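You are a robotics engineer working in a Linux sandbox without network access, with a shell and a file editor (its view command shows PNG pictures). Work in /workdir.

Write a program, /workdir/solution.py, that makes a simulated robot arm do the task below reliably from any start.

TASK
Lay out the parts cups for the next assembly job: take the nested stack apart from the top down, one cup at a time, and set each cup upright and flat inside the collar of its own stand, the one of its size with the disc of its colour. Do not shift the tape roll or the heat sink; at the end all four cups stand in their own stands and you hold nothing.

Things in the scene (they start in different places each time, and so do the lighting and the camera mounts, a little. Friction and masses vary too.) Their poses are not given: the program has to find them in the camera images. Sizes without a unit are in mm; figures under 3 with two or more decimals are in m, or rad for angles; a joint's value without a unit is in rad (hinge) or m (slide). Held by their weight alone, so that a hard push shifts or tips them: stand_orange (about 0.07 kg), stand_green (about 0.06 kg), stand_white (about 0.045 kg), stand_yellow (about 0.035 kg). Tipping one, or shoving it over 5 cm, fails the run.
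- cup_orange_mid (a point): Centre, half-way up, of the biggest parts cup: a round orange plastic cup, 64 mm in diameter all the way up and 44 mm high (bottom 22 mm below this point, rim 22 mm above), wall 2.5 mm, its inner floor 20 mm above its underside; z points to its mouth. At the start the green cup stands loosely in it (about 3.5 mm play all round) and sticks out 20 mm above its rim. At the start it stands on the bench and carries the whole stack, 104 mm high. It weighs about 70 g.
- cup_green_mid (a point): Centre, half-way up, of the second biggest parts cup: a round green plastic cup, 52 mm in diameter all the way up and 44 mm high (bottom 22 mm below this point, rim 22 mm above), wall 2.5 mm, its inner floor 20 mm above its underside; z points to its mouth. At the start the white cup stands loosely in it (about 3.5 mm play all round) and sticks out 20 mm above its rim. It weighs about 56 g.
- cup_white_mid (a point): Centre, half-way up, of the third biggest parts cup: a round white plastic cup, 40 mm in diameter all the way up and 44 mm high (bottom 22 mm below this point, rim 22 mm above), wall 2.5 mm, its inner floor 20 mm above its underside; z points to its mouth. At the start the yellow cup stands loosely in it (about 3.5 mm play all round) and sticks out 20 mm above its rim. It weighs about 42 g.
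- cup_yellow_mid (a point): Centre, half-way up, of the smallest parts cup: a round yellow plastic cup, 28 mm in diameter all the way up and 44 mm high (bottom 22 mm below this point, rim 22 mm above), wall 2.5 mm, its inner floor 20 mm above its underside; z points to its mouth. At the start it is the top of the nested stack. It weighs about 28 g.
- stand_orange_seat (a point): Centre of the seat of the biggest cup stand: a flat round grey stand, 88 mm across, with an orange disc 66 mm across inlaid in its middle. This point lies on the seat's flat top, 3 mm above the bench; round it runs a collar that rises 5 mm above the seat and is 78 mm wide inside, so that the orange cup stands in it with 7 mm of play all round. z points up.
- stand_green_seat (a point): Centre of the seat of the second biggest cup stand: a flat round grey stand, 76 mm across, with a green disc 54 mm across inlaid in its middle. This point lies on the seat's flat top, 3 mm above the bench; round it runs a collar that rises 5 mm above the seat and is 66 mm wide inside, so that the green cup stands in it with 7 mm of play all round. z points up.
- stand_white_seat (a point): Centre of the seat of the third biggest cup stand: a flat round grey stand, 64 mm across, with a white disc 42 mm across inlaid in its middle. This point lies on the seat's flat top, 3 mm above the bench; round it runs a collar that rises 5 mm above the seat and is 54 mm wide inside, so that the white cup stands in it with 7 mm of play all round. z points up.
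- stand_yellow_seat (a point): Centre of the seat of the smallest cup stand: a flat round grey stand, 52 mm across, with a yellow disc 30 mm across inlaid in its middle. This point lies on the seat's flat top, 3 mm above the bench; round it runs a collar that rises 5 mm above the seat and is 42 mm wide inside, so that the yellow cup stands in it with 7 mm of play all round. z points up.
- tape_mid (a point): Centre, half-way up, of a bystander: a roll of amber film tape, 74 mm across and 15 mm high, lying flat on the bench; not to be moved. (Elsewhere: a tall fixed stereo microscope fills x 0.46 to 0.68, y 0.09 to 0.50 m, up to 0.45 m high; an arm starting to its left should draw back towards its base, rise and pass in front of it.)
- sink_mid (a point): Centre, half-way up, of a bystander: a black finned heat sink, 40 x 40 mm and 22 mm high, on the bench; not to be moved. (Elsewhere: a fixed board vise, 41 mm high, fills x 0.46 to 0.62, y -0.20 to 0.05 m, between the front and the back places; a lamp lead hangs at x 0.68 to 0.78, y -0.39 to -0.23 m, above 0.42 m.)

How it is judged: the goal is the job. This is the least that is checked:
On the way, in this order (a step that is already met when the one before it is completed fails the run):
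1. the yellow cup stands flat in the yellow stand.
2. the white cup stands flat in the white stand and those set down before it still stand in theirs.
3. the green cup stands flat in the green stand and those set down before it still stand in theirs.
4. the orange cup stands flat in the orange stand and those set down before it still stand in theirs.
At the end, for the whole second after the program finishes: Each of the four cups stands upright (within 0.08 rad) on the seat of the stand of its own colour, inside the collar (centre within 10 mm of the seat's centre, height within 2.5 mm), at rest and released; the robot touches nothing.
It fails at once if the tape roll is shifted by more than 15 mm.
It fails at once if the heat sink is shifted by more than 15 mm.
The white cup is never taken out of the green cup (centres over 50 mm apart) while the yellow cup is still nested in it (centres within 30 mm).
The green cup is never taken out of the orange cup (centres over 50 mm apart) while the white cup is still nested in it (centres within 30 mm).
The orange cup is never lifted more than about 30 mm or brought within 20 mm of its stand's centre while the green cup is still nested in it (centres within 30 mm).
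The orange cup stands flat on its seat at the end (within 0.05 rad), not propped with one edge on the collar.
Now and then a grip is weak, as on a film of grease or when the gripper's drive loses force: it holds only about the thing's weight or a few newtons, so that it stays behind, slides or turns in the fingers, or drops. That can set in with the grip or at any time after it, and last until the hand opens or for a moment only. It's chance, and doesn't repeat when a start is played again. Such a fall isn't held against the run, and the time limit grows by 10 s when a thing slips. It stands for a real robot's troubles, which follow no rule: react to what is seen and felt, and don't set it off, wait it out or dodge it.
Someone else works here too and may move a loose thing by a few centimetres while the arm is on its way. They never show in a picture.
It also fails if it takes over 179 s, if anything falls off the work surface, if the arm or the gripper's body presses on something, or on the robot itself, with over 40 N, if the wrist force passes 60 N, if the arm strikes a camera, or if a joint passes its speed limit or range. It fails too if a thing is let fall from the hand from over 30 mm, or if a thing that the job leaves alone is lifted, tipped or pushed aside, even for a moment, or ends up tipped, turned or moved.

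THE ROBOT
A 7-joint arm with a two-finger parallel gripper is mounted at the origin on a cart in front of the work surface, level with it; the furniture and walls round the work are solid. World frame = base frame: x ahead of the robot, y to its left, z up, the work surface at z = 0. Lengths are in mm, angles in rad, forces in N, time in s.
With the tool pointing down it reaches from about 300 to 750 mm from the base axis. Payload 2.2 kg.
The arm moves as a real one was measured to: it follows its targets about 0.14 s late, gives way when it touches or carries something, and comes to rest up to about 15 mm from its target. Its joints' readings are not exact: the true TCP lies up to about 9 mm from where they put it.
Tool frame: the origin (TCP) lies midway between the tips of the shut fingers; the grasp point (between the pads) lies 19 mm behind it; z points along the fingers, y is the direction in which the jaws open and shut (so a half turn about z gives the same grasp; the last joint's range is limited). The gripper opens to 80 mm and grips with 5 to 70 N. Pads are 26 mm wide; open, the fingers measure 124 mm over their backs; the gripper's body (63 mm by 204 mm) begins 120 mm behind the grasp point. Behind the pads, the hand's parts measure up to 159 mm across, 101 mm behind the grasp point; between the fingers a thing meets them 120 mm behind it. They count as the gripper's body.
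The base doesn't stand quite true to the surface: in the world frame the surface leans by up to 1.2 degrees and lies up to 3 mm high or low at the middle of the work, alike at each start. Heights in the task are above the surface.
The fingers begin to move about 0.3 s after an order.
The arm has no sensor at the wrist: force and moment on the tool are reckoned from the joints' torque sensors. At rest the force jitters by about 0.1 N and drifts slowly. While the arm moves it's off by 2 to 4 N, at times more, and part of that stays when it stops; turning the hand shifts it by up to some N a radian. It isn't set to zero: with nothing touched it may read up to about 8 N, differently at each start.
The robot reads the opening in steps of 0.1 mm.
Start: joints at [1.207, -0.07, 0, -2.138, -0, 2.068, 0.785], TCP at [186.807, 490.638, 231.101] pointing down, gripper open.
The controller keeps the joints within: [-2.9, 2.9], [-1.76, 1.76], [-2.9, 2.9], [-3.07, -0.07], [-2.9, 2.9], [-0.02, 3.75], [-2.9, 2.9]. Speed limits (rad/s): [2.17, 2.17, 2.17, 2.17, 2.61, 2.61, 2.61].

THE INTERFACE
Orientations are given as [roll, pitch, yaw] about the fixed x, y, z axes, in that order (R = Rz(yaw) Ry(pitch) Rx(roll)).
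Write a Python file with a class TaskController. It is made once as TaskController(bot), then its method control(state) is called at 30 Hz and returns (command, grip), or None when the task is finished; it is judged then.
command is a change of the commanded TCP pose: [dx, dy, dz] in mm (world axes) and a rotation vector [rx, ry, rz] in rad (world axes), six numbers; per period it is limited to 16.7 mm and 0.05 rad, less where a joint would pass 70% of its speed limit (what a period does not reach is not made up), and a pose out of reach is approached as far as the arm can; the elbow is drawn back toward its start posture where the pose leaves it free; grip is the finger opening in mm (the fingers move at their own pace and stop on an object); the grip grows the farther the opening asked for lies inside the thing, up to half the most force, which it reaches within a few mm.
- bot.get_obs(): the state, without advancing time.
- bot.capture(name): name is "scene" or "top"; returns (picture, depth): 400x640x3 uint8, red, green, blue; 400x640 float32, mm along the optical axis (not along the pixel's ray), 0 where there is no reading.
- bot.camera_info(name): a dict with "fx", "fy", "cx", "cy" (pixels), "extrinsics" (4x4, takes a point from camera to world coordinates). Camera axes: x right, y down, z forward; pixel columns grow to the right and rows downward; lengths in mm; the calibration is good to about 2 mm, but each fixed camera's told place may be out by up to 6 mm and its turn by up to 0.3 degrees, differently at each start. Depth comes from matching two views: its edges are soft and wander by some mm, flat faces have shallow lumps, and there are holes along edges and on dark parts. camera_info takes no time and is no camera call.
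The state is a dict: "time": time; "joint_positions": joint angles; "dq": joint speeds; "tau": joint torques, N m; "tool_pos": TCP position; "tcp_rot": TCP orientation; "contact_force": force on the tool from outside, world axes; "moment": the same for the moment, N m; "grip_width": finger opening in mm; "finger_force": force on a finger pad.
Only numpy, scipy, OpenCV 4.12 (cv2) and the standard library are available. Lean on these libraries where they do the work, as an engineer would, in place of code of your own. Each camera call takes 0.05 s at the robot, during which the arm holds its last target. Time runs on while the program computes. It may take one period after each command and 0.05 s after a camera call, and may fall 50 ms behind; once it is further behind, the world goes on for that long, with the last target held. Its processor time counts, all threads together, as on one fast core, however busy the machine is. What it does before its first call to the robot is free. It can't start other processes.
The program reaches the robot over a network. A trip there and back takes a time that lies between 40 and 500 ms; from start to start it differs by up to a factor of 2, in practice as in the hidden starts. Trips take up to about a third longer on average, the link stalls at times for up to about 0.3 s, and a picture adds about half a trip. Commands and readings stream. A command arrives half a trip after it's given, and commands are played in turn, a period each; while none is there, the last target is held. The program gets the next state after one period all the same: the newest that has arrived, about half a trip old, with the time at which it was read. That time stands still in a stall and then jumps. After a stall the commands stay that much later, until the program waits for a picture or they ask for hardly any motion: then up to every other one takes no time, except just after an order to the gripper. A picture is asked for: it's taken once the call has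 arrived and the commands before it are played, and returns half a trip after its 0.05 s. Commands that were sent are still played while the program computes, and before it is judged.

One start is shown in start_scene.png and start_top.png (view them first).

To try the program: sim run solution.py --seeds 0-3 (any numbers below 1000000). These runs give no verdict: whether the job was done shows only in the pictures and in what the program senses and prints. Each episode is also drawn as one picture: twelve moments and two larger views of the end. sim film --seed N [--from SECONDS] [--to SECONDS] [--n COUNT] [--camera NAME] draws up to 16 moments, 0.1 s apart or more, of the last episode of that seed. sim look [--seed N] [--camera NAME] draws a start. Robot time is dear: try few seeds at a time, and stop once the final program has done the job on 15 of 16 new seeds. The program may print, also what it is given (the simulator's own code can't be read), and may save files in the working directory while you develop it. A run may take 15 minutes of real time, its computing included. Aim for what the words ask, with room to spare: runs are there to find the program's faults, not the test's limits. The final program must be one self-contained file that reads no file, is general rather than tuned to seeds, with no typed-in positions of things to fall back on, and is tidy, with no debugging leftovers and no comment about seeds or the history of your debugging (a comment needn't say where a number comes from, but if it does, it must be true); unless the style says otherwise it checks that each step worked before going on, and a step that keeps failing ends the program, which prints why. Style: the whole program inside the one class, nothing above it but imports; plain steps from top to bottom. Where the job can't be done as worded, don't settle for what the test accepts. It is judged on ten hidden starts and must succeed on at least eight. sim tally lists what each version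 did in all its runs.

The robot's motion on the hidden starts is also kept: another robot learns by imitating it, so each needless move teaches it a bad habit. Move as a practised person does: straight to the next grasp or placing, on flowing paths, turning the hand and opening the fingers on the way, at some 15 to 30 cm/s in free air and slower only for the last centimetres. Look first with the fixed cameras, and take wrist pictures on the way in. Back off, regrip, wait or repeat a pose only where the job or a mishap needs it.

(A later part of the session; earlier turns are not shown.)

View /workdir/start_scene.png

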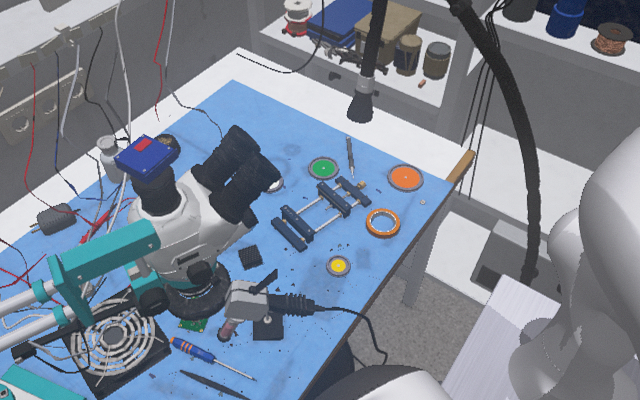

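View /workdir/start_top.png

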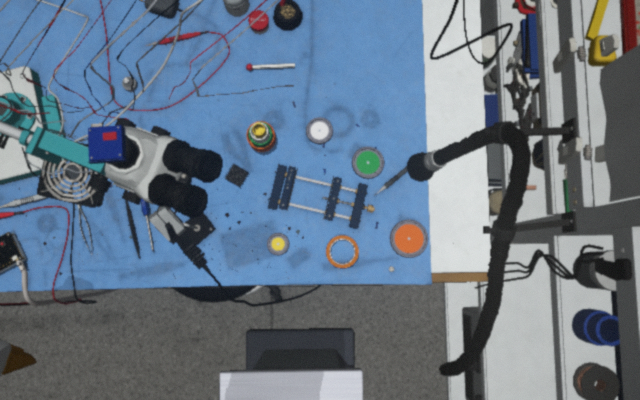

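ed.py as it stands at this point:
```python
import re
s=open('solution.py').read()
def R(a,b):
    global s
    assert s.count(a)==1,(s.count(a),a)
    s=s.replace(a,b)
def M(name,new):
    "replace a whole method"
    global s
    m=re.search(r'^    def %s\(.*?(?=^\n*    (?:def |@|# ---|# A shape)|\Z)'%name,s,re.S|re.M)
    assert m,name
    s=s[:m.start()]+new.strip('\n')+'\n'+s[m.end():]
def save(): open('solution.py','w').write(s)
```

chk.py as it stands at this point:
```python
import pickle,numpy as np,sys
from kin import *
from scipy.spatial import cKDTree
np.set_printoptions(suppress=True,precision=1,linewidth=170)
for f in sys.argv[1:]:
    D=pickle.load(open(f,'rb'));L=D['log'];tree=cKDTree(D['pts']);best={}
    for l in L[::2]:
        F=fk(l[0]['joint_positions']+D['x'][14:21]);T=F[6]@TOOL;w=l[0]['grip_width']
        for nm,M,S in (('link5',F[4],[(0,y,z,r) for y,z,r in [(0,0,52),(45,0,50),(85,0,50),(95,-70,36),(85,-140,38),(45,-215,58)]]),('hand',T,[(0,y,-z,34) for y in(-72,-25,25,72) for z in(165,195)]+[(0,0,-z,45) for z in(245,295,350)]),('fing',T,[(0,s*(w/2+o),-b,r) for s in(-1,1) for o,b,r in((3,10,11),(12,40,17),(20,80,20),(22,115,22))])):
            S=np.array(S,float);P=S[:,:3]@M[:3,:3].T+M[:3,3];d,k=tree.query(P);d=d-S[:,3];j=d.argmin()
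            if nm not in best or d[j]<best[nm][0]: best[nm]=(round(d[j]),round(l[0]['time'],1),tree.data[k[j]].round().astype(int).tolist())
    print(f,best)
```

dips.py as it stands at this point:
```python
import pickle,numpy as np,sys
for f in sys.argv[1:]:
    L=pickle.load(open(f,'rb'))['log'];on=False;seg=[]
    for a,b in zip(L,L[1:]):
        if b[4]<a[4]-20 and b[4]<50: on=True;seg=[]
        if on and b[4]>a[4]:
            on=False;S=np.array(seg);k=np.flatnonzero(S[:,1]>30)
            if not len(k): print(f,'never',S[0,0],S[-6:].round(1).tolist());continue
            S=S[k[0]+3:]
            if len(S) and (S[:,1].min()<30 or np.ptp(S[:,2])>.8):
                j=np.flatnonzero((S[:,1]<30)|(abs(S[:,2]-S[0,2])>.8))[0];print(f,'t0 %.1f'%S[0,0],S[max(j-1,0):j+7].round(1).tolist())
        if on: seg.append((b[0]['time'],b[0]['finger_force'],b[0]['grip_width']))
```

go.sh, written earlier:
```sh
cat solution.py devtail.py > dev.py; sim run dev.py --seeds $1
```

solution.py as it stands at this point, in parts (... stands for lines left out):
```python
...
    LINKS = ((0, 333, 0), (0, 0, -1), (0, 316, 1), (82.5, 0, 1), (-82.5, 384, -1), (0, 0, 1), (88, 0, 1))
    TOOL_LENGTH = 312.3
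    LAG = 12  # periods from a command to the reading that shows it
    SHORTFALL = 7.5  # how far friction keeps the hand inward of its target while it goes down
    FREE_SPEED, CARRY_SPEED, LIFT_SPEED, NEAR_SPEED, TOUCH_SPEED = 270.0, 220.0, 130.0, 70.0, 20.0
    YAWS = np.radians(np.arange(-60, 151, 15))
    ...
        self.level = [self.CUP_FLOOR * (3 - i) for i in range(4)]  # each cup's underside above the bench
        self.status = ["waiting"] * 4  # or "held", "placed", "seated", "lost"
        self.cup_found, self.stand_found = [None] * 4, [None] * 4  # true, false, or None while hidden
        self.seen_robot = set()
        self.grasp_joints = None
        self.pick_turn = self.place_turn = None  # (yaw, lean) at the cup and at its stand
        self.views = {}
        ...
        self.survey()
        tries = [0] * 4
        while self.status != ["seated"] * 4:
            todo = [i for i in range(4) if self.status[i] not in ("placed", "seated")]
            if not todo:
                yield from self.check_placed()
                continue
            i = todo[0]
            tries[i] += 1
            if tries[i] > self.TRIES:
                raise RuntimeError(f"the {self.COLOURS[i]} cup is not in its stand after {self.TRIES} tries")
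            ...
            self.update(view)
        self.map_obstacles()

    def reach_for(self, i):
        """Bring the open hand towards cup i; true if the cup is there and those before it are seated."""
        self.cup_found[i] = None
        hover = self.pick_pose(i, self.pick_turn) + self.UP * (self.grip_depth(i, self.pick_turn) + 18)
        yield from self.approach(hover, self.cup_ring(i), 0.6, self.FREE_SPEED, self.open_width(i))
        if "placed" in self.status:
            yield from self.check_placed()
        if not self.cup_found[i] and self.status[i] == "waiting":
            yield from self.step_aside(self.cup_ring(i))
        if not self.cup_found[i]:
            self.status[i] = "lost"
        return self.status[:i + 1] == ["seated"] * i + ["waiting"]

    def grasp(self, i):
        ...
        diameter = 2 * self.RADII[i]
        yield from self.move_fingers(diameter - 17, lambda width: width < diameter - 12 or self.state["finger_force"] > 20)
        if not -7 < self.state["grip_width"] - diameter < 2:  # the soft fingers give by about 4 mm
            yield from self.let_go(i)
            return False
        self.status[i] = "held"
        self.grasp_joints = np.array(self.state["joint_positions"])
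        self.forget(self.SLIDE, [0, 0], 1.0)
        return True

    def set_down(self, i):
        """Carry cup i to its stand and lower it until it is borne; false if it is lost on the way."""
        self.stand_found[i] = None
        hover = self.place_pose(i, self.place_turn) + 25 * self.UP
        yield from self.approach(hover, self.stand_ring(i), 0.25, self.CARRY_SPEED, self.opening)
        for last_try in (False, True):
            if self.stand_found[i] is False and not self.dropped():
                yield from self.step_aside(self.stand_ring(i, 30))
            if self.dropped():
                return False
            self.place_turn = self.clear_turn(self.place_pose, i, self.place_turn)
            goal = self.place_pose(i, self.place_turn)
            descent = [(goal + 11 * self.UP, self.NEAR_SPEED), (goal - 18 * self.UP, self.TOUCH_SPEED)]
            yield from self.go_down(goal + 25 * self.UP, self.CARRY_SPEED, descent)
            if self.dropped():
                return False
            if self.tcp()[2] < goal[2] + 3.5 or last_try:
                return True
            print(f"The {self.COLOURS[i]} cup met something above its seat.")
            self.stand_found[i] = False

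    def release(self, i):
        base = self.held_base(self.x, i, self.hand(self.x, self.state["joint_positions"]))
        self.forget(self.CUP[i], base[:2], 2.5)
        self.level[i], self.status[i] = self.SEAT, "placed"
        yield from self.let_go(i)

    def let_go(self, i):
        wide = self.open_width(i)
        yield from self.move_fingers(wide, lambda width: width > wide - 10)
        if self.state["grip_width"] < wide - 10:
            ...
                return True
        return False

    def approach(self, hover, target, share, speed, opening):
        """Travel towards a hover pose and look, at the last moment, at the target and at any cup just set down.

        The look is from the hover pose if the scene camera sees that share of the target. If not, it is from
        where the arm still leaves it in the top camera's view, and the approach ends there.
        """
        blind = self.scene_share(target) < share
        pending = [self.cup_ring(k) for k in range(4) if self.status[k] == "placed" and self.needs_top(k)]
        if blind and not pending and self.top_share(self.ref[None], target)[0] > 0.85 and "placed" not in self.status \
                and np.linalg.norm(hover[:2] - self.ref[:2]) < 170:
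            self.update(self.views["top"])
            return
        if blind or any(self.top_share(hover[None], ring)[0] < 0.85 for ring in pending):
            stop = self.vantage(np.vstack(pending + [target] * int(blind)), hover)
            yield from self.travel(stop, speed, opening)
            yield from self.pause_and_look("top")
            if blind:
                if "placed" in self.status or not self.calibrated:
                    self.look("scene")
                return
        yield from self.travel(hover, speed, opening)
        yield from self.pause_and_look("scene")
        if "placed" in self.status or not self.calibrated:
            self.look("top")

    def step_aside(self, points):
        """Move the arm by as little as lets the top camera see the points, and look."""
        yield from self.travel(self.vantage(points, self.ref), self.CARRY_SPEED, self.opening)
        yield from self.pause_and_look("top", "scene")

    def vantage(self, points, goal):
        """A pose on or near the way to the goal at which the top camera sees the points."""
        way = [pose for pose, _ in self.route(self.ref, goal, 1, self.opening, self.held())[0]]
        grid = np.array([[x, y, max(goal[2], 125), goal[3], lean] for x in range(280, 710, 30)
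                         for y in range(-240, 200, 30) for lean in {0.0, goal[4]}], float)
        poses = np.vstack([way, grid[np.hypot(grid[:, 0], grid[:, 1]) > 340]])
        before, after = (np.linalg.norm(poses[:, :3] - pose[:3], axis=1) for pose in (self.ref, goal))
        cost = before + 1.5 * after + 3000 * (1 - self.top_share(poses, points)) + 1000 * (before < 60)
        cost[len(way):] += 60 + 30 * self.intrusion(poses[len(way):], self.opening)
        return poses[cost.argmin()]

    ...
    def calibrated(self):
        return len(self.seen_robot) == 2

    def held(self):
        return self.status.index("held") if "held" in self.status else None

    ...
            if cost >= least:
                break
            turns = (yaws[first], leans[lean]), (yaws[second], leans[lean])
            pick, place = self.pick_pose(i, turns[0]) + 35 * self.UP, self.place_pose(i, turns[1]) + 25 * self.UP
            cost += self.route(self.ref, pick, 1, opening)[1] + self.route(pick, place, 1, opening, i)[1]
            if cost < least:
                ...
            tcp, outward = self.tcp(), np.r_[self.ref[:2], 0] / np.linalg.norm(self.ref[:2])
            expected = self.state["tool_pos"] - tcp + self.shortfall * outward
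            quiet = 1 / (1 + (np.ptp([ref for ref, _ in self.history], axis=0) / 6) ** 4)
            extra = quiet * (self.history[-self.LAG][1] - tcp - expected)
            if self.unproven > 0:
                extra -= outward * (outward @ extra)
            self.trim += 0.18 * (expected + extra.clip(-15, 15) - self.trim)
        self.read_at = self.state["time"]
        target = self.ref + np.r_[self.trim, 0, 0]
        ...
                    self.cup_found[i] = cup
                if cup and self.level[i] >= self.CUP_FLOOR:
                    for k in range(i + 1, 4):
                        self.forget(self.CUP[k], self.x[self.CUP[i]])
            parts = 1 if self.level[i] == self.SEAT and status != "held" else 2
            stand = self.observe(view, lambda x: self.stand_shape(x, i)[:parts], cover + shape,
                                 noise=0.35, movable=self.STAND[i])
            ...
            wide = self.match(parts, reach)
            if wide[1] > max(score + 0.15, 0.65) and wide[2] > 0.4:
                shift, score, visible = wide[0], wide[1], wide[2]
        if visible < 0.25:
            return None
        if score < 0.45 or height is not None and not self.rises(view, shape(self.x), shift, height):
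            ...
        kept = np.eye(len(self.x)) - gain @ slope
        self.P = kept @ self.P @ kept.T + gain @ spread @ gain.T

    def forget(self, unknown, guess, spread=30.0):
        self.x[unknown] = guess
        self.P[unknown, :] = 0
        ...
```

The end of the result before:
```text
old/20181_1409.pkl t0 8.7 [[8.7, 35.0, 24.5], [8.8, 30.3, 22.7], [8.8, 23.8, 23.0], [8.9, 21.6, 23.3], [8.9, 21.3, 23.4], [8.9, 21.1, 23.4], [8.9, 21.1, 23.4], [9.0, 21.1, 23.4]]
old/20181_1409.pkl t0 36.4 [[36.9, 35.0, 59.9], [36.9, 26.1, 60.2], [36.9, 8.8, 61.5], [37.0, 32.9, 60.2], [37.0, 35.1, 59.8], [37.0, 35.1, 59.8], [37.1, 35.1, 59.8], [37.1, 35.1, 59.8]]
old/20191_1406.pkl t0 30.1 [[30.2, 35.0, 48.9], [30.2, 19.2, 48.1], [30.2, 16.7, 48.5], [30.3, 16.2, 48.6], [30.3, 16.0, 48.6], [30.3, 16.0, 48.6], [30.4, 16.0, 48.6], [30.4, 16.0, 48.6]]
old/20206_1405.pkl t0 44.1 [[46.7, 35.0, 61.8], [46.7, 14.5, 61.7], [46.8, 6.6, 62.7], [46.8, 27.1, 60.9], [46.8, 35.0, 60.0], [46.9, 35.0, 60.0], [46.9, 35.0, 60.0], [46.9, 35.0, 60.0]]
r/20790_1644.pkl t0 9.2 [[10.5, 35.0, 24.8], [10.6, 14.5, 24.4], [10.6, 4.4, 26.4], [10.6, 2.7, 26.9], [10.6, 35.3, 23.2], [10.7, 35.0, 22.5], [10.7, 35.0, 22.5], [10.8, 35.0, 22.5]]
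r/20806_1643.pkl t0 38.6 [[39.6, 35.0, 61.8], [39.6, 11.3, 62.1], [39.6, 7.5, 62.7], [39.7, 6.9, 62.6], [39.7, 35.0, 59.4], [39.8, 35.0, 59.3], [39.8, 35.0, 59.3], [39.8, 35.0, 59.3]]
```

```bash
cd /workdir; cat > e2.py <<'E'
from ed import *
R("SHORTFALL = 7.5","SHORTFALL = 6.0")
R("yield from self.check_placed()\n                continue","yield from self.check_placed(max(i for i in range(4) if self.status[i] == \"placed\"))\n                continue")
M('reach_for','''
    def reach_for(self, i):
        """Bring the open hand towards cup i; true if the cup is there and those before it are in their stands."""
        self.cup_found[i] = None
        hover = self.pick_pose(i, self.pick_turn) + self.UP * (self.grip_depth(i, self.pick_turn) + 18)
        yield from self.approach(hover, self.cup_ring(i), 0.6, self.FREE_SPEED, self.open_width(i))
        if not self.cup_found[i] and self.status[i] == "waiting":
            yield from self.step_aside(self.cup_ring(i))
        if not self.cup_found[i]:
            self.status[i] = "lost"
        return self.status[i] == "waiting" and self.next_cup() == i
''')
R('''            todo = [i for i in range(4) if self.status[i] not in ("placed", "seated")]
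            if not todo:''','''            i = self.next_cup()
            if i is None:''')
R("            i = todo[0]\n","")
R('max(i for i in range(4) if self.status[i] == "placed")','max(k for k in range(4) if self.status[k] == "placed")')
R('''    def held(self):''','''    def next_cup(self):
        return next((i for i in range(4) if self.status[i] not in ("placed", "seated")), None)

    def held(self):''')
M('set_down','''
    def set_down(self, i):
        """Carry cup i to its stand and lower it until it is borne; false if it is lost on the way."""
        self.stand_found[i] = None
        hover = self.place_pose(i, self.place_turn) + 30 * self.UP
        yield from self.approach(hover, self.stand_ring(i), 0.25, self.CARRY_SPEED, self.opening)
        in_sight = self.stand_found[i] and self.scene_share(self.stand_ring(i)) >= 0.25
        for _ in range(2):
            if self.stand_found[i] is False and not self.dropped():
                yield from self.step_aside(self.stand_ring(i, 20))
                in_sight = True
            if self.dropped():
                return False
            self.place_turn = self.clear_turn(self.place_pose, i, self.place_turn)
            goal = self.place_pose(i, self.place_turn)
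            descent = [(goal + 13 * self.UP, self.NEAR_SPEED), (goal - 18 * self.UP, self.TOUCH_SPEED)]
            yield from self.go_down(goal + 30 * self.UP, self.CARRY_SPEED, descent)
            if self.dropped():
                return False
            self.touched_high = self.tcp()[2] - goal[2] > 3.5
            if in_sight or not self.touched_high:
                break
            print(f"The {self.COLOURS[i]} cup met something above its seat; looking at the stand again.")
            self.stand_found[i] = False
        return True
''')
R('''"placed"
        yield from self.let_go(i)
''','''"placed"
        yield from self.let_go(i)
        if self.touched_high and self.status[i] == "placed":
            yield from self.check_placed(i)
''')
R('''    def release(self, i):
''','''    def release(self, i):
        """Let go. A cup that came down to seat height is confirmed by a later look, any other at once."""
''')
R("        self.seen_robot = set()\n","        self.touched_high = False\n        self.seen_robot = set()\n")
M('check_placed','''
    def check_placed(self, i):
        """Get the hand out of the way of a cup that was set down and see that it is seated."""
        if not self.needs_top(i) and np.linalg.norm(self.ref[:2] - self.x[self.CUP[i]]) < 20:
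            yield from self.follow(self.timed([(self.ref + 60 * self.UP, self.LIFT_SPEED)]))
            yield from self.pause_and_look("scene")
        if self.status[i] == "placed":
            rings = [ring(k) for k in range(4) if self.status[k] == "placed" and (k == i or self.needs_top(k))
                     for ring in (self.cup_ring, self.stand_ring)]
            yield from self.step_aside(np.vstack(rings))
        if self.status[i] == "placed":
            self.status[i] = "lost"
''')
M('approach','''
    def approach(self, hover, target, share, speed, opening):
        """Travel towards a hover pose and look at the target as late as a camera can see it.

        That is from the hover pose if the scene camera sees that share of the target. If not, it is from the
        last pose on the way at which the arm leaves it in the top camera's view, and the approach ends there.
        """
        if self.scene_share(target) < share:
            way = np.array([pose for pose, _ in self.route(self.ref, hover, speed, opening, self.held())[0]])
            stops = way[self.top_share(way, target) > 0.8]
            if len(stops) and np.linalg.norm(stops[-1, :2] - self.ref[:2]) > 70:
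                yield from self.travel(stops[-1], speed, opening)
                yield from self.pause_and_look(*(["top"] if self.calibrated else ["top", "scene"]))
                return
            if self.top_share(self.ref[None], target)[0] > 0.8:
                self.update(self.views["top"])
                self.opening = opening
                return
        yield from self.travel(hover, speed, opening)
        yield from self.pause_and_look(*(["scene"] if self.calibrated else ["scene", "top"]))
''')
M('step_aside','''
    def step_aside(self, points):
        """Move the arm by as little as lets the top camera see the points, and look."""
        holding = self.held() is not None
        poses = np.array([[x, y, up, self.ref[3], lean] for x in range(400 if holding else 280, 710, 30)
                          for y in range(-240, 200, 30) for up in (100, 160)
                          for lean in {self.ref[4], self.ref[4] * holding}], float)
        poses = poses[np.hypot(poses[:, 0], poses[:, 1]) > 340]
        cost = np.linalg.norm(poses[:, :3] - self.ref[:3], axis=1) + 3000 * (1 - self.top_share(poses, points))
        cost += 30 * self.intrusion(poses, self.opening)
        cost += 30 * (self.skyline(poses[:, :2], 70, self.held()) + 25 + 30 * holding - poses[:, 2]).clip(0)
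        yield from self.travel(poses[cost.argmin()], self.CARRY_SPEED, self.opening)
        yield from self.pause_and_look("top", "scene")
''')
M('vantage','')
R('''                        self.forget(self.CUP[k], self.x[self.CUP[i]])
            parts''','''                        self.inherit(self.CUP[k], self.CUP[i], 3.0)
            parts''')
R('''    def forget(self''','''    def inherit(self, unknown, source, spread):
        """Put one place where another is, give or take the spread."""
        self.x[unknown] = self.x[source]
        self.P[unknown, :] = self.P[source, :]
        self.P[:, unknown] = self.P[:, source]
        self.P[unknown, unknown] += np.eye(2) * spread ** 2

    def forget(self''')
R("if visible < 0.25:","if visible < 0.2:")
R("self.place_pose(i, turns[1]) + 25 * self.UP","self.place_pose(i, turns[1]) + 30 * self.UP")
R("quiet * (self.history[-self.LAG][1] - tcp - expected)\n","quiet * (self.history[-self.LAG][1] - tcp - expected)\n")
R('''                extra -= outward * (outward @ extra)
''','''                extra = (extra - outward * (outward @ extra)) * [1, 1, 0]
''')
import ed; ed.s=re.sub(r'\n\n\n+(    [d@#])',r'\n\n\1',ed.s)
save()
E
python3 e2.py; mv r/* old/; sh go.sh 8-15 | cut -c1-190; python3 chk.py r/*; python3 dips.py r/*
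```

```text
seed 8: ran (51.35 s, 0.54 s of it while the program computed)
  peaks (forces smoothed over 0.04 s; joint_speed as a share of its limit): {'wrist_N': 6.41, 'joint_speed': 0.66}; upsets: ['stand_yellow was moved 16 mm at 5.5 s']
  printed:
    The white cup slipped out of the fingers.
    All four cups stand in their stands.
    r/21124_1802.pkl dq [ 3.2  1.9  0.9 -1.6  0.4 -3.1  1.4] bench [ 0.3 13.4 -6.4] cpu>.1: [0.57, 0.15]
    4.3 reach_for [0] True tcp [483.8  19.4 167. ] ref [488.   18.5 171.6] [114.  -3.] w 56.0 0 wwww
    6.9    !! top 4 stand yellow True [[-3, -3, 33, 95], [-6, -4, 88, 94]] [ 9.2 13.2]
    7.5 grasp [0] True tcp [694.9  50.3  88.6] ref [691.9  50.5  91.5] [135.  -9.] w 24.3 35 hwww
    11.0 set_down [0] True tcp [697.8 -67.8  32. ] ref [697.7 -67.7  30. ] [135.  -9.] w 24.3 35 hwww dz 0.5 dxy [ 0.2 -0.1] slide [0. 0.]
    15.7 step_aside [] None tcp [615.  -88.1  96.2] ref [610. -90. 100.] [135.   0.] w 68.0 0 pwww
    15.7 reach_for [1] True tcp [615.  -88.1  96.2] ref [610. -90. 100.] [135.   0.] w 68.0 0 pwww
    18.1    verdict 0 seated [ 1.4 -1.1]
    18.7 grasp [1] True tcp [691.4  52.2  70.4] ref [690.5  53.5  71.6] [135.  -9.] w 36.6 35 shww
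    19.4 set_down [1] False tcp [693.   52.8  90.3] ref [667.   25.9 118.9] [129.  -9.] w 29.5 0 shww dz 56.6 dxy [ 84.6 243.3] slide [0. 0.]
    21.2 step_aside [] None tcp [692.3 148.4 159.8] ref [700. 150. 160.] [129.  -9.] w 68.0 0 slww
    21.2 find_again [1] None tcp [692.3 148.4 159.8] ref [700. 150. 160.] [129.  -9.] w 68.0 0 swww
    21.2 reach_for [1] True tcp [692.3 148.4 159.8] ref [700. 150. 160.] [129.  -9.] w 68.0 0 swww
    23.9 grasp [1] True tcp [688.5  53.1  71.7] ref [688.8  52.4  71.6] [135.  -9.] w 34.8 35 shww
    28.2 set_down [1] True tcp [ 609.7 -187.1   35.1] ref [ 608.6 -188.1   33.1] [90. -9.] w 34.7 35 shww dz 0.1 dxy [1.2 1.1] slide [-0.1 -0. ]
    30.6 reach_for [2] True tcp [605.1 -93.4  74.7] ref [606.9 -98.4  80.1] [100. -10.] w 80.0 0 spww
    32.9    verdict 1 seated [ 4.4 -1.5]
    33.5 grasp [2] True tcp [688.4  51.   50.1] ref [689.6  52.2  52.3] [120. -13.] w 47.3 35 sshw
    37.7 set_down [2] True tcp [436.8  30.5  29.4] ref [436.2  30.5  27.4] [120. -13.] w 46.9 35 sshw dz -0.3 dxy [0.6 0. ] slide [-0. -0.]
    38.5 reach_for [3] True tcp [436.8  30.9  29.3] ref [436.2  30.5  27.4] [120. -13.] w 70.1 0 sspw
    42.3 grasp [3] True tcp [688.3  53.7  21.1] ref [688.9  52.9  22.3] [120. -17.] w 60.3 35 ssph
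    46.2    verdict 2 seated [ 0.7 -0.3]
    47.9 set_down [3] True tcp [ 446.2 -261.2   24.2] ref [ 444.2 -261.5   22.2] [-45. -17.] w 60.2 35 sssh dz 0.7 dxy [2.1 0.3] slide [0. 0.]
    49.9 check_placed [3] None tcp [ 446.9 -263.8   77.8] ref [ 444.2 -261.5   82.2] [-45. -17.] w 80.0 0 ssss
    49.9    verdict 3 seated [0.9 0.6]
seed 9: ran (46.23 s, 0.55 s of it while the program computed)
  peaks (forces smoothed over 0.04 s; joint_speed as a share of its limit): {'wrist_N': 6.82, 'joint_speed': 0.51}; upsets: ['stand_yellow was moved 22 mm at 8.4 s']
  printed:
    All four cups stand in their stands.
    r/21094_1799.pkl dq [ 5.1  2.2  3.9 -1.2 -4.  -3.8  0.2] bench [-0.5 13.1 -3. ] cpu>.1: [0.69]
    5.1 reach_for [0] True tcp [ 440.8 -244.2  118.4] ref [ 444.  -251.8  121.2] [105.   0.] w 56.0 0 wwww
    7.2 grasp [0] True tcp [ 443.9 -254.5   85.9] ref [ 441.9 -254.9   87.3] [105.   0.] w 24.6 24 hwww
    9.5    !! scene 5 stand yellow True [[2, 0, 10, 74], [9, -1, 86, 78]] [-17.1 -12.9]
    11.7 set_down [0] True tcp [ 589.2 -186.8   29.1] ref [ 588.4 -187.6   27.1] [105.   0.] w 24.3 35 hwww dz 0.6 dxy [0.8 0.8] slide [0. 0.]
    14.4 reach_for [1] True tcp [ 449.2 -255.5   96.4] ref [ 444.4 -256.3  101.1] [105.   0.] w 68.0 0 swww
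    14.4    verdict 0 seated [-0.1  0.1]
    16.5 grasp [1] True tcp [ 444.7 -254.8   67.7] ref [ 444.8 -255.3   66.8] [105.   0.] w 36.4 35 shww
    20.9 set_down [1] True tcp [683.1 -74.7  33.7] ref [682.9 -73.4  31.7] [120.   0.] w 36.4 35 shww dz 0.6 dxy [ 0.2 -1.2] slide [0. 0.]
    24.1 reach_for [2] True tcp [ 448.5 -256.9   77.8] ref [ 445.1 -256.2   80.9] [105.  21.] w 80.0 0 spww
    25.7    verdict 1 seated [ 1.6 -1.2]
    26.2 grasp [2] True tcp [ 444.1 -255.    52.2] ref [ 445.  -256.    51.4] [105.  21.] w 48.0 35 sshw
    32.3 set_down [2] True tcp [689.2  64.7  33.2] ref [688.4  63.8  31.2] [-45.  21.] w 46.8 35 sshw dz -4.4 dxy [0.8 0.9] slide [0. 0.]
    35.9 reach_for [3] True tcp [ 449.8 -254.6   55.9] ref [ 444.9 -254.8   60.7] [-60.   0.] w 80.0 0 sspw
    37.8    verdict 2 seated [-0.6  2.5]
    38.2 grasp [3] True tcp [ 445.1 -254.6   16.5] ref [ 445.3 -255.    15.6] [-60.   0.] w 60.3 35 sssh
    42.7 set_down [3] True tcp [446.2  23.8  18.3] ref [445.3  23.6  16.3] [-60.   0.] w 60.3 35 sssh dz -0.7 dxy [0.9 0.2] slide [-0.  0.]
    44.7 check_placed [3] None tcp [449.   22.2  72. ] ref [445.3  23.6  76.3] [-60.   0.] w 80.0 0 ssss
    44.7    verdict 3 seated [1.1 0.2]
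seed 10: ran (52.51 s, 0.73 s of it while the program computed)
  peaks (forces smoothed over 0.04 s; joint_speed as a share of its limit): {'wrist_N': 6.59, 'joint_speed': 0.6}
  printed:
    The yellow cup slipped out of the fingers.
    All four cups stand in their stands.
    r/21110_1800.pkl dq [ 4.8  2.8  2.4 -3.1  2.4 -2.7  0.4] bench [ 0.6 11.4 -2.8] cpu>.1: [0.8, 0.16]
    4.3 reach_for [0] True tcp [487.5  20.3 163.6] ref [492.8  17.9 169.6] [115.  -4.] w 56.0 0 wwww
    7.9 grasp [0] True tcp [686.4  48.2  87.6] ref [683.7  49.5  91.8] [135.  -9.] w 24.3 35 hwww
    8.7 set_down [0] False tcp [686.8  48.5 111.2] ref [661.5  21.1 138.5] [136.  -9.] w 17.4 0 hwww dz 82.7 dxy [243.  305.8] slide [0. 0.]
    10.4 step_aside [] None tcp [695.6 153.   97.6] ref [700. 150. 100.] [136.  -9.] w 56.0 0 lwww
    10.4 find_again [0] None tcp [695.6 153.   97.6] ref [700. 150. 100.] [136.  -9.] w 56.0 0 wwww
    13.7 step_aside [] None tcp [614.8 -88.8  92.9] ref [610. -90. 100.] [150.   0.] w 56.0 0 wwww
    13.7 reach_for [0] True tcp [614.8 -88.8  92.9] ref [610. -90. 100.] [150.   0.] w 56.0 0 wwww
    16.6 grasp [0] True tcp [686.8  50.4  90.5] ref [684.8  51.6  91.8] [150.  -9.] w 22.4 35 hwww
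    21.3 set_down [0] True tcp [ 443.3 -256.5   32.1] ref [ 442.6 -256.5   30.1] [150.  -9.] w 21.9 35 hwww dz 0.3 dxy [0.7 0. ] slide [-0.  0.]
    24.0 reach_for [1] True tcp [563.7 -95.9  91.9] ref [567.5 -95.2  94.9] [142. -11.] w 68.0 0 swww
    24.0    verdict 0 seated [ 0.2 -1.4]
    26.9 grasp [1] True tcp [680.8  50.5  70.8] ref [680.5  50.7  72.6] [135. -13.] w 34.8 35 shww
    31.0 set_down [1] True tcp [446.2  20.6  30.4] ref [445.7  21.9  28.4] [135. -13.] w 34.7 35 shww dz -0.9 dxy [ 0.5 -1.2] slide [-0.1 -0.1]
    31.7 reach_for [2] True tcp [446.2  20.7  30.4] ref [445.7  21.9  28.4] [135. -13.] w 58.8 0 spww
    35.5 grasp [2] True tcp [682.7  51.5  51.8] ref [682.3  51.1  52.8] [135. -13.] w 47.2 35 sphw
    39.5 set_down [2] True tcp [ 615.4 -174.5   35.6] ref [ 614.5 -175.5   33.6] [ 75. -13.] w 46.9 35 sphw dz 1.0 dxy [0.9 1.1] slide [-0.1 -0. ]
    39.8    verdict 1 seated [-0.1 -1.4]
    41.8 reach_for [3] True tcp [614.1 -79.7  66.4] ref [609.3 -83.6  71.9] [ 97. -14.] w 80.0 0 sspw
    44.3    verdict 2 seated [-0.1  1. ]
    44.7 grasp [3] True tcp [683.4  49.6  21.1] ref [684.1  51.7  22.5] [135. -17.] w 60.4 32 sssh
    48.2 set_down [3] True tcp [689.4 -67.1  25.1] ref [689.5 -67.2  23.1] [135. -17.] w 60.0 35 sssh dz 0.7 dxy [-0.1  0.1] slide [0. 0.]
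    51.0 step_aside [] None tcp [697.1  88.6  92.2] ref [700.  90. 100.] [135. -17.] w 80.0 0 ssss
    51.0 check_placed [3] None tcp [697.1  88.6  92.2] ref [700.  90. 100.] [135. -17.] w 80.0 0 ssss
    51.0    verdict 3 seated [0.9 0.2]
seed 11: ran (49.47 s, 0.35 s of it while the program computed)
  peaks (forces smoothed over 0.04 s; joint_speed as a share of its limit): {'wrist_N': 10.8, 'joint_speed': 0.58}
  printed:
    The orange cup slipped out of the fingers.
    All four cups stand in their stands.
    r/21119_1803.pkl dq [ 2.9  1.7  0.7 -4.5 -2.6 -3.4  0. ] bench [-0.7  8.5 -4.7] cpu>.1: [0.45]
    4.1 reach_for [0] True tcp [421.2  26.9 117.4] ref [426.7  24.9 120.3] [120.   0.] w 56.0 0 wwww
    6.2 grasp [0] True tcp [432.7  22.3  88.3] ref [430.3  23.2  86.2] [120.   0.] w 24.1 35 hwww
    10.4 set_down [0] True tcp [ 616.6 -190.    35.3] ref [ 616.1 -190.5   33.3] [120.   0.] w 24.1 35 hwww dz 2.5 dxy [0.5 0.5] slide [0. 0.]
    13.5 reach_for [1] True tcp [432.8  24.   96. ] ref [431.7  23.   99.9] [120.   0.] w 68.0 0 pwww
    15.1    verdict 0 seated [2.2 0.5]
    15.6 grasp [1] True tcp [431.3  23.6  67.3] ref [431.7  23.6  65.8] [120.   0.] w 36.5 35 shww
    20.1 set_down [1] True tcp [ 451.2 -264.5   33. ] ref [ 450.4 -264.3   31. ] [120.   0.] w 36.5 35 shww dz 1.0 dxy [ 0.8 -0.2] slide [0. 0.]
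    23.3 reach_for [2] True tcp [432.8  22.7  76.7] ref [431.7  23.7  79.9] [120.   0.] w 80.0 0 spww
    24.9    verdict 1 seated [0.9 0.5]
    25.4 grasp [2] True tcp [431.4  24.1  47.6] ref [431.6  23.7  45.9] [120.   0.] w 48.2 35 sshw
    29.5 set_down [2] True tcp [695.6 -74.2  35.9] ref [695.5 -74.1  33.9] [120.   0.] w 48.2 35 sshw dz 2.7 dxy [ 0.1 -0.1] slide [0. 0.]
    32.5 reach_for [3] True tcp [434.7  20.8  56.7] ref [433.   22.5  59.9] [120. -21.] w 80.0 0 sspw
    34.1    verdict 2 seated [-0.2  1. ]
    34.5 grasp [3] True tcp [432.6  21.6  20.5] ref [433.1  22.4  19.5] [120. -21.] w 61.5 35 sssh
    35.3 set_down [3] False tcp [436.1  26.   47.5] ref [477.2  29.3  88.1] [120. -21.] w 52.0 0 sssh dz 22.2 dxy [-240.2  -34.6] slide [0. 0.]
    37.1 step_aside [] None tcp [370.4  91.6  99.5] ref [370.  90. 100.] [120.   0.] w 80.0 0 sssl
    37.1 find_again [3] None tcp [370.4  91.6  99.5] ref [370.  90. 100.] [120.   0.] w 80.0 0 sssw
    38.5 reach_for [3] True tcp [430.6  17.3  53.9] ref [433.5  21.7  59.7] [120. -21.] w 80.0 0 sssw
    40.6 grasp [3] True tcp [434.2  22.1  20.7] ref [433.7  21.5  19.4] [120. -21.] w 59.6 35 sssh
    44.7 set_down [3] True tcp [675.6  62.1  27.8] ref [676.2  61.1  25.8] [120. -21.] w 59.6 35 sssh dz 2.2 dxy [-0.6  1.1] slide [0. 0.]
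    48.0 step_aside [] None tcp [490.5  59.3  90.2] ref [490.  60. 100.] [120.   0.] w 80.0 0 ssss
    48.0 check_placed [3] None tcp [490.5  59.3  90.2] ref [490.  60. 100.] [120.   0.] w 80.0 0 ssss
    48.0    verdict 3 seated [-0.6  1.6]
seed 12: ran (43.28 s, 0.51 s of it while the program computed)
  peaks (forces smoothed over 0.04 s; joint_speed as a share of its limit): {'wrist_N': 6.65, 'joint_speed': 0.42}
  printed:
    All four cups stand in their stands.
    r/21249_1862.pkl dq [ 2.5  1.8  2.1 -2.1 -1.  -0.8 -0.1] bench [ 0.5 15.8 -6.6] cpu>.1: [0.71]
    4.9 reach_for [0] True tcp [ 446.7 -239.7  117.1] ref [ 449.3 -250.2  121.4] [75. 21.] w 56.0 0 wwww
    6.8 grasp [0] True tcp [ 450.1 -252.6   91.1] ref [ 449.8 -252.7   92.5] [75. 21.] w 24.1 35 hwww
    12.1 set_down [0] True tcp [682.8  52.3  36.3] ref [682.5  51.1  34.3] [-60.  21.] w 24.1 35 hwww dz 0.9 dxy [0.3 1.2] slide [0. 0.]
    15.4 reach_for [1] True tcp [ 453.7 -254.7   97.7] ref [ 449.5 -255.1  101.9] [-60.   0.] w 68.0 0 pwww
    16.8    verdict 0 seated [-0.8  2.2]
    17.4 grasp [1] True tcp [ 450.3 -254.5   68.7] ref [ 449.9 -254.7   67.8] [-60.   0.] w 36.7 35 shww
    22.0 set_down [1] True tcp [697.3 -70.4  35.1] ref [697.5 -70.3  33.1] [-60.   0.] w 36.7 35 shww dz 0.7 dxy [-0.3 -0. ] slide [0. 0.]
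    25.0 reach_for [2] True tcp [ 452.2 -258.3   79.4] ref [ 450.4 -253.9   81.8] [-60.   0.] w 80.0 0 spww
    26.4    verdict 1 seated [3.1 0.7]
    27.0 grasp [2] True tcp [ 449.9 -253.5   48.2] ref [ 450.4 -253.8   47.7] [-60.   0.] w 48.7 35 sshw
    29.0    !! scene 13 robot finger False [[0, -9, 41, 88]] [0. 0.]
    30.7 set_down [2] True tcp [ 607.8 -187.    34.2] ref [ 607.8 -186.8   32.2] [-60.   0.] w 48.7 35 sshw dz 0.8 dxy [-0.1 -0.3] slide [-0.1  0.1]
    33.3    !! scene 15 cup green False [[0, 0, 45, 100], [0, 0, 45, 100]] [0. 0.]
    33.3 reach_for [3] True tcp [ 455.2 -252.5   57. ] ref [ 451.2 -251.8   61.9] [-60.   0.] w 80.0 0 sspw
    35.0    verdict 2 seated [-0.1  0.3]
    35.4 grasp [3] True tcp [ 450.7 -251.7   17.8] ref [ 451.3 -252.    16.9] [-60.   0.] w 60.6 36 sssh
    39.8 set_down [3] True tcp [436.4  32.2  19.4] ref [435.6  31.8  17.4] [-60.   0.] w 60.6 35 sssh dz 0.6 dxy [0.8 0.4] slide [-0.  0.]
    41.8 check_placed [3] None tcp [439.4  30.8  73.1] ref [435.6  31.8  77.4] [-60.   0.] w 80.0 0 ssss
    41.8    verdict 3 seated [0.4 0.7]
seed 13: ran (44.17 s, 0.42 s of it while the program computed)
  peaks (forces smoothed over 0.04 s; joint_speed as a share of its limit): {'wrist_N': 6.79, 'joint_speed': 0.57}; upsets: ['stand_yellow was moved 32 mm at 7.7 s']
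  printed:
    All four cups stand in their stands.
    r/21279_1871.pkl dq [ 3.9  2.9  3.9 -1.7 -1.7 -1.5  0.1] bench [ 0.7 16.9 -4.8] cpu>.1: [0.42, 0.18]
    4.0 reach_for [0] True tcp [441.6  36.3 117.4] ref [446.1  33.6 120.7] [105.   0.] w 56.0 0 wwww
    6.5 grasp [0] True tcp [447.9  30.4  86.9] ref [446.7  30.5  86.4] [105.   0.] w 24.2 35 hwww
    9.1    !! scene 5 stand yellow True [[0, -2, 21, 9], [13, -4, 84, 54]] [-15.2 -26.3]
    11.3 set_down [0] True tcp [684.1 -95.7  35.1] ref [683.6 -96.2  33.1] [120.   0.] w 24.2 35 hwww dz 1.1 dxy [0.5 0.5] slide [0. 0.]
    14.5 reach_for [1] True tcp [449.   31.6  95.3] ref [447.1  31.2 100.3] [120.   0.] w 68.0 0 pwww
    16.0    verdict 0 seated [ 1.7 -0.8]
    16.5 grasp [1] True tcp [447.1  31.8  67.7] ref [447.   31.3  66.5] [120.   0.] w 36.5 35 shww
    20.6 set_down [1] True tcp [ 608.1 -182.5   38.1] ref [ 608.1 -183.2   36.1] [120.   0.] w 34.0 35 shww dz 4.0 dxy [0.  0.8] slide [0.1 0.1]
    23.5 step_aside [] None tcp [ 697.2 -113.7   96.7] ref [ 700. -120.  100.] [120.   0.] w 68.0 0 ssww
    23.5 check_placed [1] None tcp [ 697.2 -113.7   96.7] ref [ 700. -120.  100.] [120.   0.] w 68.0 0 ssww
    23.5    verdict 1 seated [ 2.2 -1.5]
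    25.7 reach_for [2] True tcp [449.1  27.   76.1] ref [447.2  31.3  80.4] [120. -17.] w 80.0 0 ssww
    27.8 grasp [2] True tcp [447.   31.4  51.2] ref [447.2  31.4  50.2] [120. -17.] w 46.3 35 sshw
    31.1 set_down [2] True tcp [676.8  64.2  40.6] ref [677.9  64.3  38.6] [120. -17.] w 45.3 35 sshw dz 2.8 dxy [-1.1 -0.1] slide [0. 0.]
    34.0 reach_for [3] True tcp [448.6  33.9  53.8] ref [447.1  31.4  60.4] [120.   0.] w 80.0 0 sspw
    35.7    verdict 2 seated [-0.3 -0. ]
    36.1 grasp [3] True tcp [451.2  31.4  16.6] ref [450.3  31.5  15.4] [120.   0.] w 59.9 35 sssh
    40.6 set_down [3] True tcp [ 451.  -269.6   21.7] ref [ 450.1 -269.4   19.7] [120.   0.] w 59.9 35 sssh dz 0.6 dxy [ 0.9 -0.2] slide [0. 0.]
    42.7 check_placed [3] None tcp [ 452.9 -270.7   75.9] ref [ 450.1 -269.4   79.7] [120.   0.] w 80.0 0 ssss
    42.7    verdict 3 seated [0.5 0.2]
seed 14: ran (45.38 s, 0.44 s of it while the program computed)
  peaks (forces smoothed over 0.04 s; joint_speed as a share of its limit): {'wrist_N': 8.55, 'joint_speed': 0.51}
  printed:
    All four cups stand in their stands.
    r/21292_1879.pkl dq [ 9.   0.5  3.1 -2.3 -1.5 -3.1  0.5] bench [ 0.5 11.2 -3.2] cpu>.1: [0.69]
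    4.4 reach_for [0] True tcp [478.6  58.4 165.5] ref [485.   54.9 171.6] [83. -5.] w 56.0 0 wwww
    7.6 grasp [0] True tcp [688.1  59.9  90.1] ref [685.3  58.6  92.7] [ 90. -13.] w 24.2 35 hwww
    10.1    !! scene 5 robot finger False [[1, -3, 41, 81]] [0. 0.]
    11.8 set_down [0] True tcp [ 621.1 -173.    34.2] ref [ 618.6 -173.8   32.2] [ 75. -13.] w 24.2 35 hwww dz 0.9 dxy [2.5 0.7] slide [-0.2 -0.2]
    14.1 reach_for [1] True tcp [614.  -82.9  82.9] ref [612.6 -87.7  88.9] [ 90. -12.] w 68.0 0 pwww
    16.8    verdict 0 seated [ 2.  -0.7]
    17.3 grasp [1] True tcp [687.7  56.4  69.8] ref [687.7  58.3  71.6] [120.  -9.] w 36.5 35 shww
    21.8 set_down [1] True tcp [445.8  22.2  30.8] ref [446.2  22.7  28.8] [120.  -9.] w 34.6 35 shww dz 0.4 dxy [-0.4 -0.5] slide [0.2 0.2]
    22.7 reach_for [2] True tcp [446.6  23.3  30.2] ref [446.2  22.7  28.8] [120.  -9.] w 58.7 0 spww
    26.5 grasp [2] True tcp [686.2  61.7  51.7] ref [685.7  60.2  52.5] [135. -13.] w 47.9 26 sphw
    31.3 set_down [2] True tcp [ 444.8 -255.5   33.6] ref [ 444.5 -255.7   31.6] [150. -13.] w 46.9 35 sphw dz -0.2 dxy [0.2 0.1] slide [0. 0.]
    31.6    verdict 1 seated [-1.2 -0.3]
    34.0 reach_for [3] True tcp [ 554.9 -107.    66. ] ref [ 559.3 -105.9   70.6] [143. -15.] w 80.0 0 sssw
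    34.0    verdict 2 seated [0.4 1.2]
    37.3 grasp [3] True tcp [686.2  59.9  21.1] ref [686.7  60.4  22.3] [135. -17.] w 60.1 35 sssh
    40.9 set_down [3] True tcp [690.1 -70.1  26.3] ref [690.8 -70.9  24.3] [135. -17.] w 59.7 35 sssh dz 1.9 dxy [-0.7  0.8] slide [0. 0.]
    44.0 step_aside [] None tcp [696.2  89.4  92.9] ref [700.  90. 100.] [135. -17.] w 80.0 0 ssss
    44.0 check_placed [3] None tcp [696.2  89.4  92.9] ref [700.  90. 100.] [135. -17.] w 80.0 0 ssss
    44.0    verdict 3 seated [0. 1.]
seed 15: ran (44.48 s, 0.69 s of it while the program computed)
  peaks (forces smoothed over 0.04 s; joint_speed as a share of its limit): {'wrist_N': 6.55, 'joint_speed': 0.5}
  printed:
    All four cups stand in their stands.
    r/21307_1882.pkl dq [ 4.1  2.8  0.6 -3.9 -0.6 -3.7  0.1] bench [-0.2 10.5 -4.2] cpu>.1: [0.8, 0.18]
    4.3 reach_for [0] True tcp [485.4  52.7 162.7] ref [491.7  51.1 169.2] [84. -5.] w 56.0 0 wwww
    7.3 grasp [0] True tcp [685.   52.3  89.3] ref [682.9  50.2  91.6] [ 90. -13.] w 24.2 35 hwww
    11.8 set_down [0] True tcp [ 613.9 -173.3   32.9] ref [ 613.1 -173.2   30.9] [ 90. -13.] w 24.2 35 hwww dz 0.3 dxy [ 0.8 -0. ] slide [-0.  0.]
    12.6 reach_for [1] True tcp [ 613.8 -173.6   31.6] ref [ 613.1 -173.2   30.9] [ 90. -13.] w 46.6 0 pwww
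    15.7    verdict 0 seated [ 0.7 -0.3]
    16.2 grasp [1] True tcp [686.1  48.5  68.5] ref [686.2  50.3  70.7] [120.  -9.] w 36.8 35 shww
    19.8 set_down [1] True tcp [689.4 -68.8  32. ] ref [689.1 -68.8  30. ] [120.  -9.] w 36.8 35 shww dz 0.7 dxy [0.2 0.1] slide [0. 0.]
    23.7 step_aside [] None tcp [699.6  29.2 157.2] ref [700.  30. 160.] [135. -13.] w 80.0 0 ssww
    23.7 reach_for [2] True tcp [699.6  29.2 157.2] ref [700.  30. 160.] [135. -13.] w 80.0 0 ssww
    23.7    verdict 1 seated [3.8 0.1]
    26.3 grasp [2] True tcp [683.1  49.7  51.3] ref [683.2  49.9  51.9] [135. -13.] w 48.2 35 sshw
    31.1 set_down [2] True tcp [ 444.5 -266.5   34.2] ref [ 444.1 -266.5   32.2] [150. -13.] w 48.2 35 sshw dz 0.6 dxy [0.4 0. ] slide [-0.1  0. ]
    33.7 reach_for [3] True tcp [ 552.8 -117.5   66.6] ref [ 557.1 -116.1   71.1] [143. -15.] w 80.0 0 sssw
    33.7    verdict 2 seated [1.4 1. ]
    36.9 grasp [3] True tcp [682.4  51.7  20.4] ref [682.4  50.9  21.5] [135. -17.] w 60.6 35 sssh
    41.0 set_down [3] True tcp [440.   29.6  20.4] ref [439.5  30.6  18.4] [135. -17.] w 60.6 35 sssh dz -0.7 dxy [ 0.5 -1. ] slide [0. 0.]
    43.0 check_placed [3] None tcp [442.3  30.8  73.7] ref [439.5  30.6  78.4] [135. -17.] w 80.0 0 ssss
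    43.0    verdict 3 seated [ 0.5 -0.2]
seed 8 drawn, picture: /workdir/pics/film_28_8.png
seed 9 drawn, picture: /workdir/pics/film_28_9.png
seed 10 drawn, picture: /workdir/pics/film_28_10.png
seed 11 drawn, picture: /workdir/pics/film_28_11.png
seed 12 drawn, picture: /workdir/pics/film_28_12.png
seed 13 drawn, picture: /workdir/pics/film_28_13.png
seed 14 drawn, picture: /workdir/pics/film_28_14.png
seed 15 drawn, picture: /workdir/pics/film_28_15.png
8 run
r/21094_1799.pkl {'link5': (30, 29.4, [568, 122, 378]), 'hand': (34, 17.1, [428, -335, 409]), 'fing': (19, 13.9, [572, -258, 132])}
r/21110_1800.pkl {'link5': (18, 28.4, [558, 129, 384]), 'hand': (23, 40.8, [588, -294, 249]), 'fing': (20, 40.4, [562, -165, 15])}
r/21119_1803.pkl {'link5': (15, 47.3, [475, 159, 379]), 'hand': (17, 36.4, [487, 133, 331]), 'fing': (18, 40.4, [504, 14, 36])}
r/21124_1802.pkl {'link5': (21, 18.2, [561, 125, 383]), 'hand': (17, 30.0, [680, -230, 420]), 'fing': (25, 29.1, [561, -169, 16])}
r/21249_1862.pkl {'link5': (49, 23.1, [557, 112, 357]), 'hand': (24, 31.4, [573, -280, 198]), 'fing': (19, 32.3, [574, -259, 138])}
r/21279_1871.pkl {'link5': (21, 29.5, [569, 126, 379]), 'hand': (21, 42.4, [433, -334, 411]), 'fing': (21, 32.5, [764, 98, 74])}
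r/21292_1879.pkl {'link5': (23, 17.3, [568, 130, 371]), 'hand': (14, 9.5, [680, -230, 420]), 'fing': (28, 23.3, [517, 21, 39])}
r/21307_1882.pkl {'link5': (19, 38.5, [554, 118, 372]), 'hand': (11, 13.7, [680, -230, 420]), 'fing': (21, 20.2, [681, -68, 15])}
r/21094_1799.pkl t0 26.3 [[26.3, 35.0, 48.0], [26.4, 31.0, 46.7], [26.4, 25.3, 47.0], [26.4, 24.2, 47.2], [26.5, 23.9, 47.2], [26.5, 23.8, 47.2], [26.5, 23.8, 47.2], [26.6, 23.8, 47.2]]
r/21110_1800.pkl t0 8.0 [[8.0, 35.0, 24.3], [8.1, 26.2, 23.4], [8.1, 14.5, 24.3], [8.1, 3.3, 26.2], [8.2, 1.2, 26.6], [8.2, 0.8, 26.7], [8.2, 0.8, 26.7], [8.3, 0.7, 26.8]]
r/21119_1803.pkl t0 34.6 [[35.0, 35.0, 61.5], [35.0, 19.4, 60.6], [35.0, 8.3, 61.4], [35.0, 6.7, 61.6], [35.1, 6.4, 61.6], [35.1, 6.2, 61.6], [35.1, 6.2, 61.6], [35.2, 6.2, 61.4]]
r/21124_1802.pkl t0 18.8 [[18.8, 35.0, 36.6], [18.8, 19.5, 35.9], [18.9, 4.4, 38.0], [18.9, 2.2, 38.5], [18.9, 1.7, 38.6], [19.0, 1.5, 38.7], [19.0, 1.5, 38.7], [19.0, 1.5, 38.7]]
r/21279_1871.pkl t0 16.6 [[17.6, 35.0, 36.5], [17.6, 35.9, 35.1], [17.6, 10.8, 36.8], [17.6, 5.2, 37.7], [17.6, 5.2, 37.7], [17.6, 5.2, 37.7], [17.7, 35.0, 33.9], [17.8, 35.0, 33.9]]
r/21279_1871.pkl t0 27.9 [[30.0, 35.0, 46.2], [30.1, 26.1, 46.6], [30.1, 8.0, 48.7], [30.2, 3.8, 49.7], [30.2, 34.6, 46.5], [30.2, 35.0, 45.3], [30.2, 35.0, 45.3], [30.3, 35.0, 45.3]]
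r/21292_1879.pkl t0 17.4 [[18.2, 35.0, 36.5], [18.2, 35.6, 35.4], [18.2, 8.0, 37.3], [18.2, 4.2, 38.1], [18.3, 16.5, 36.6], [18.3, 35.0, 34.7], [18.3, 35.0, 34.6], [18.4, 35.0, 34.6]]
r/21292_1879.pkl t0 37.4 [[38.0, 35.0, 60.1], [38.0, 25.1, 60.2], [38.0, 22.1, 60.4], [38.1, 21.5, 60.5], [38.1, 21.3, 60.5], [38.1, 21.2, 60.5], [38.2, 21.2, 60.5], [38.2, 21.2, 60.5]]
```

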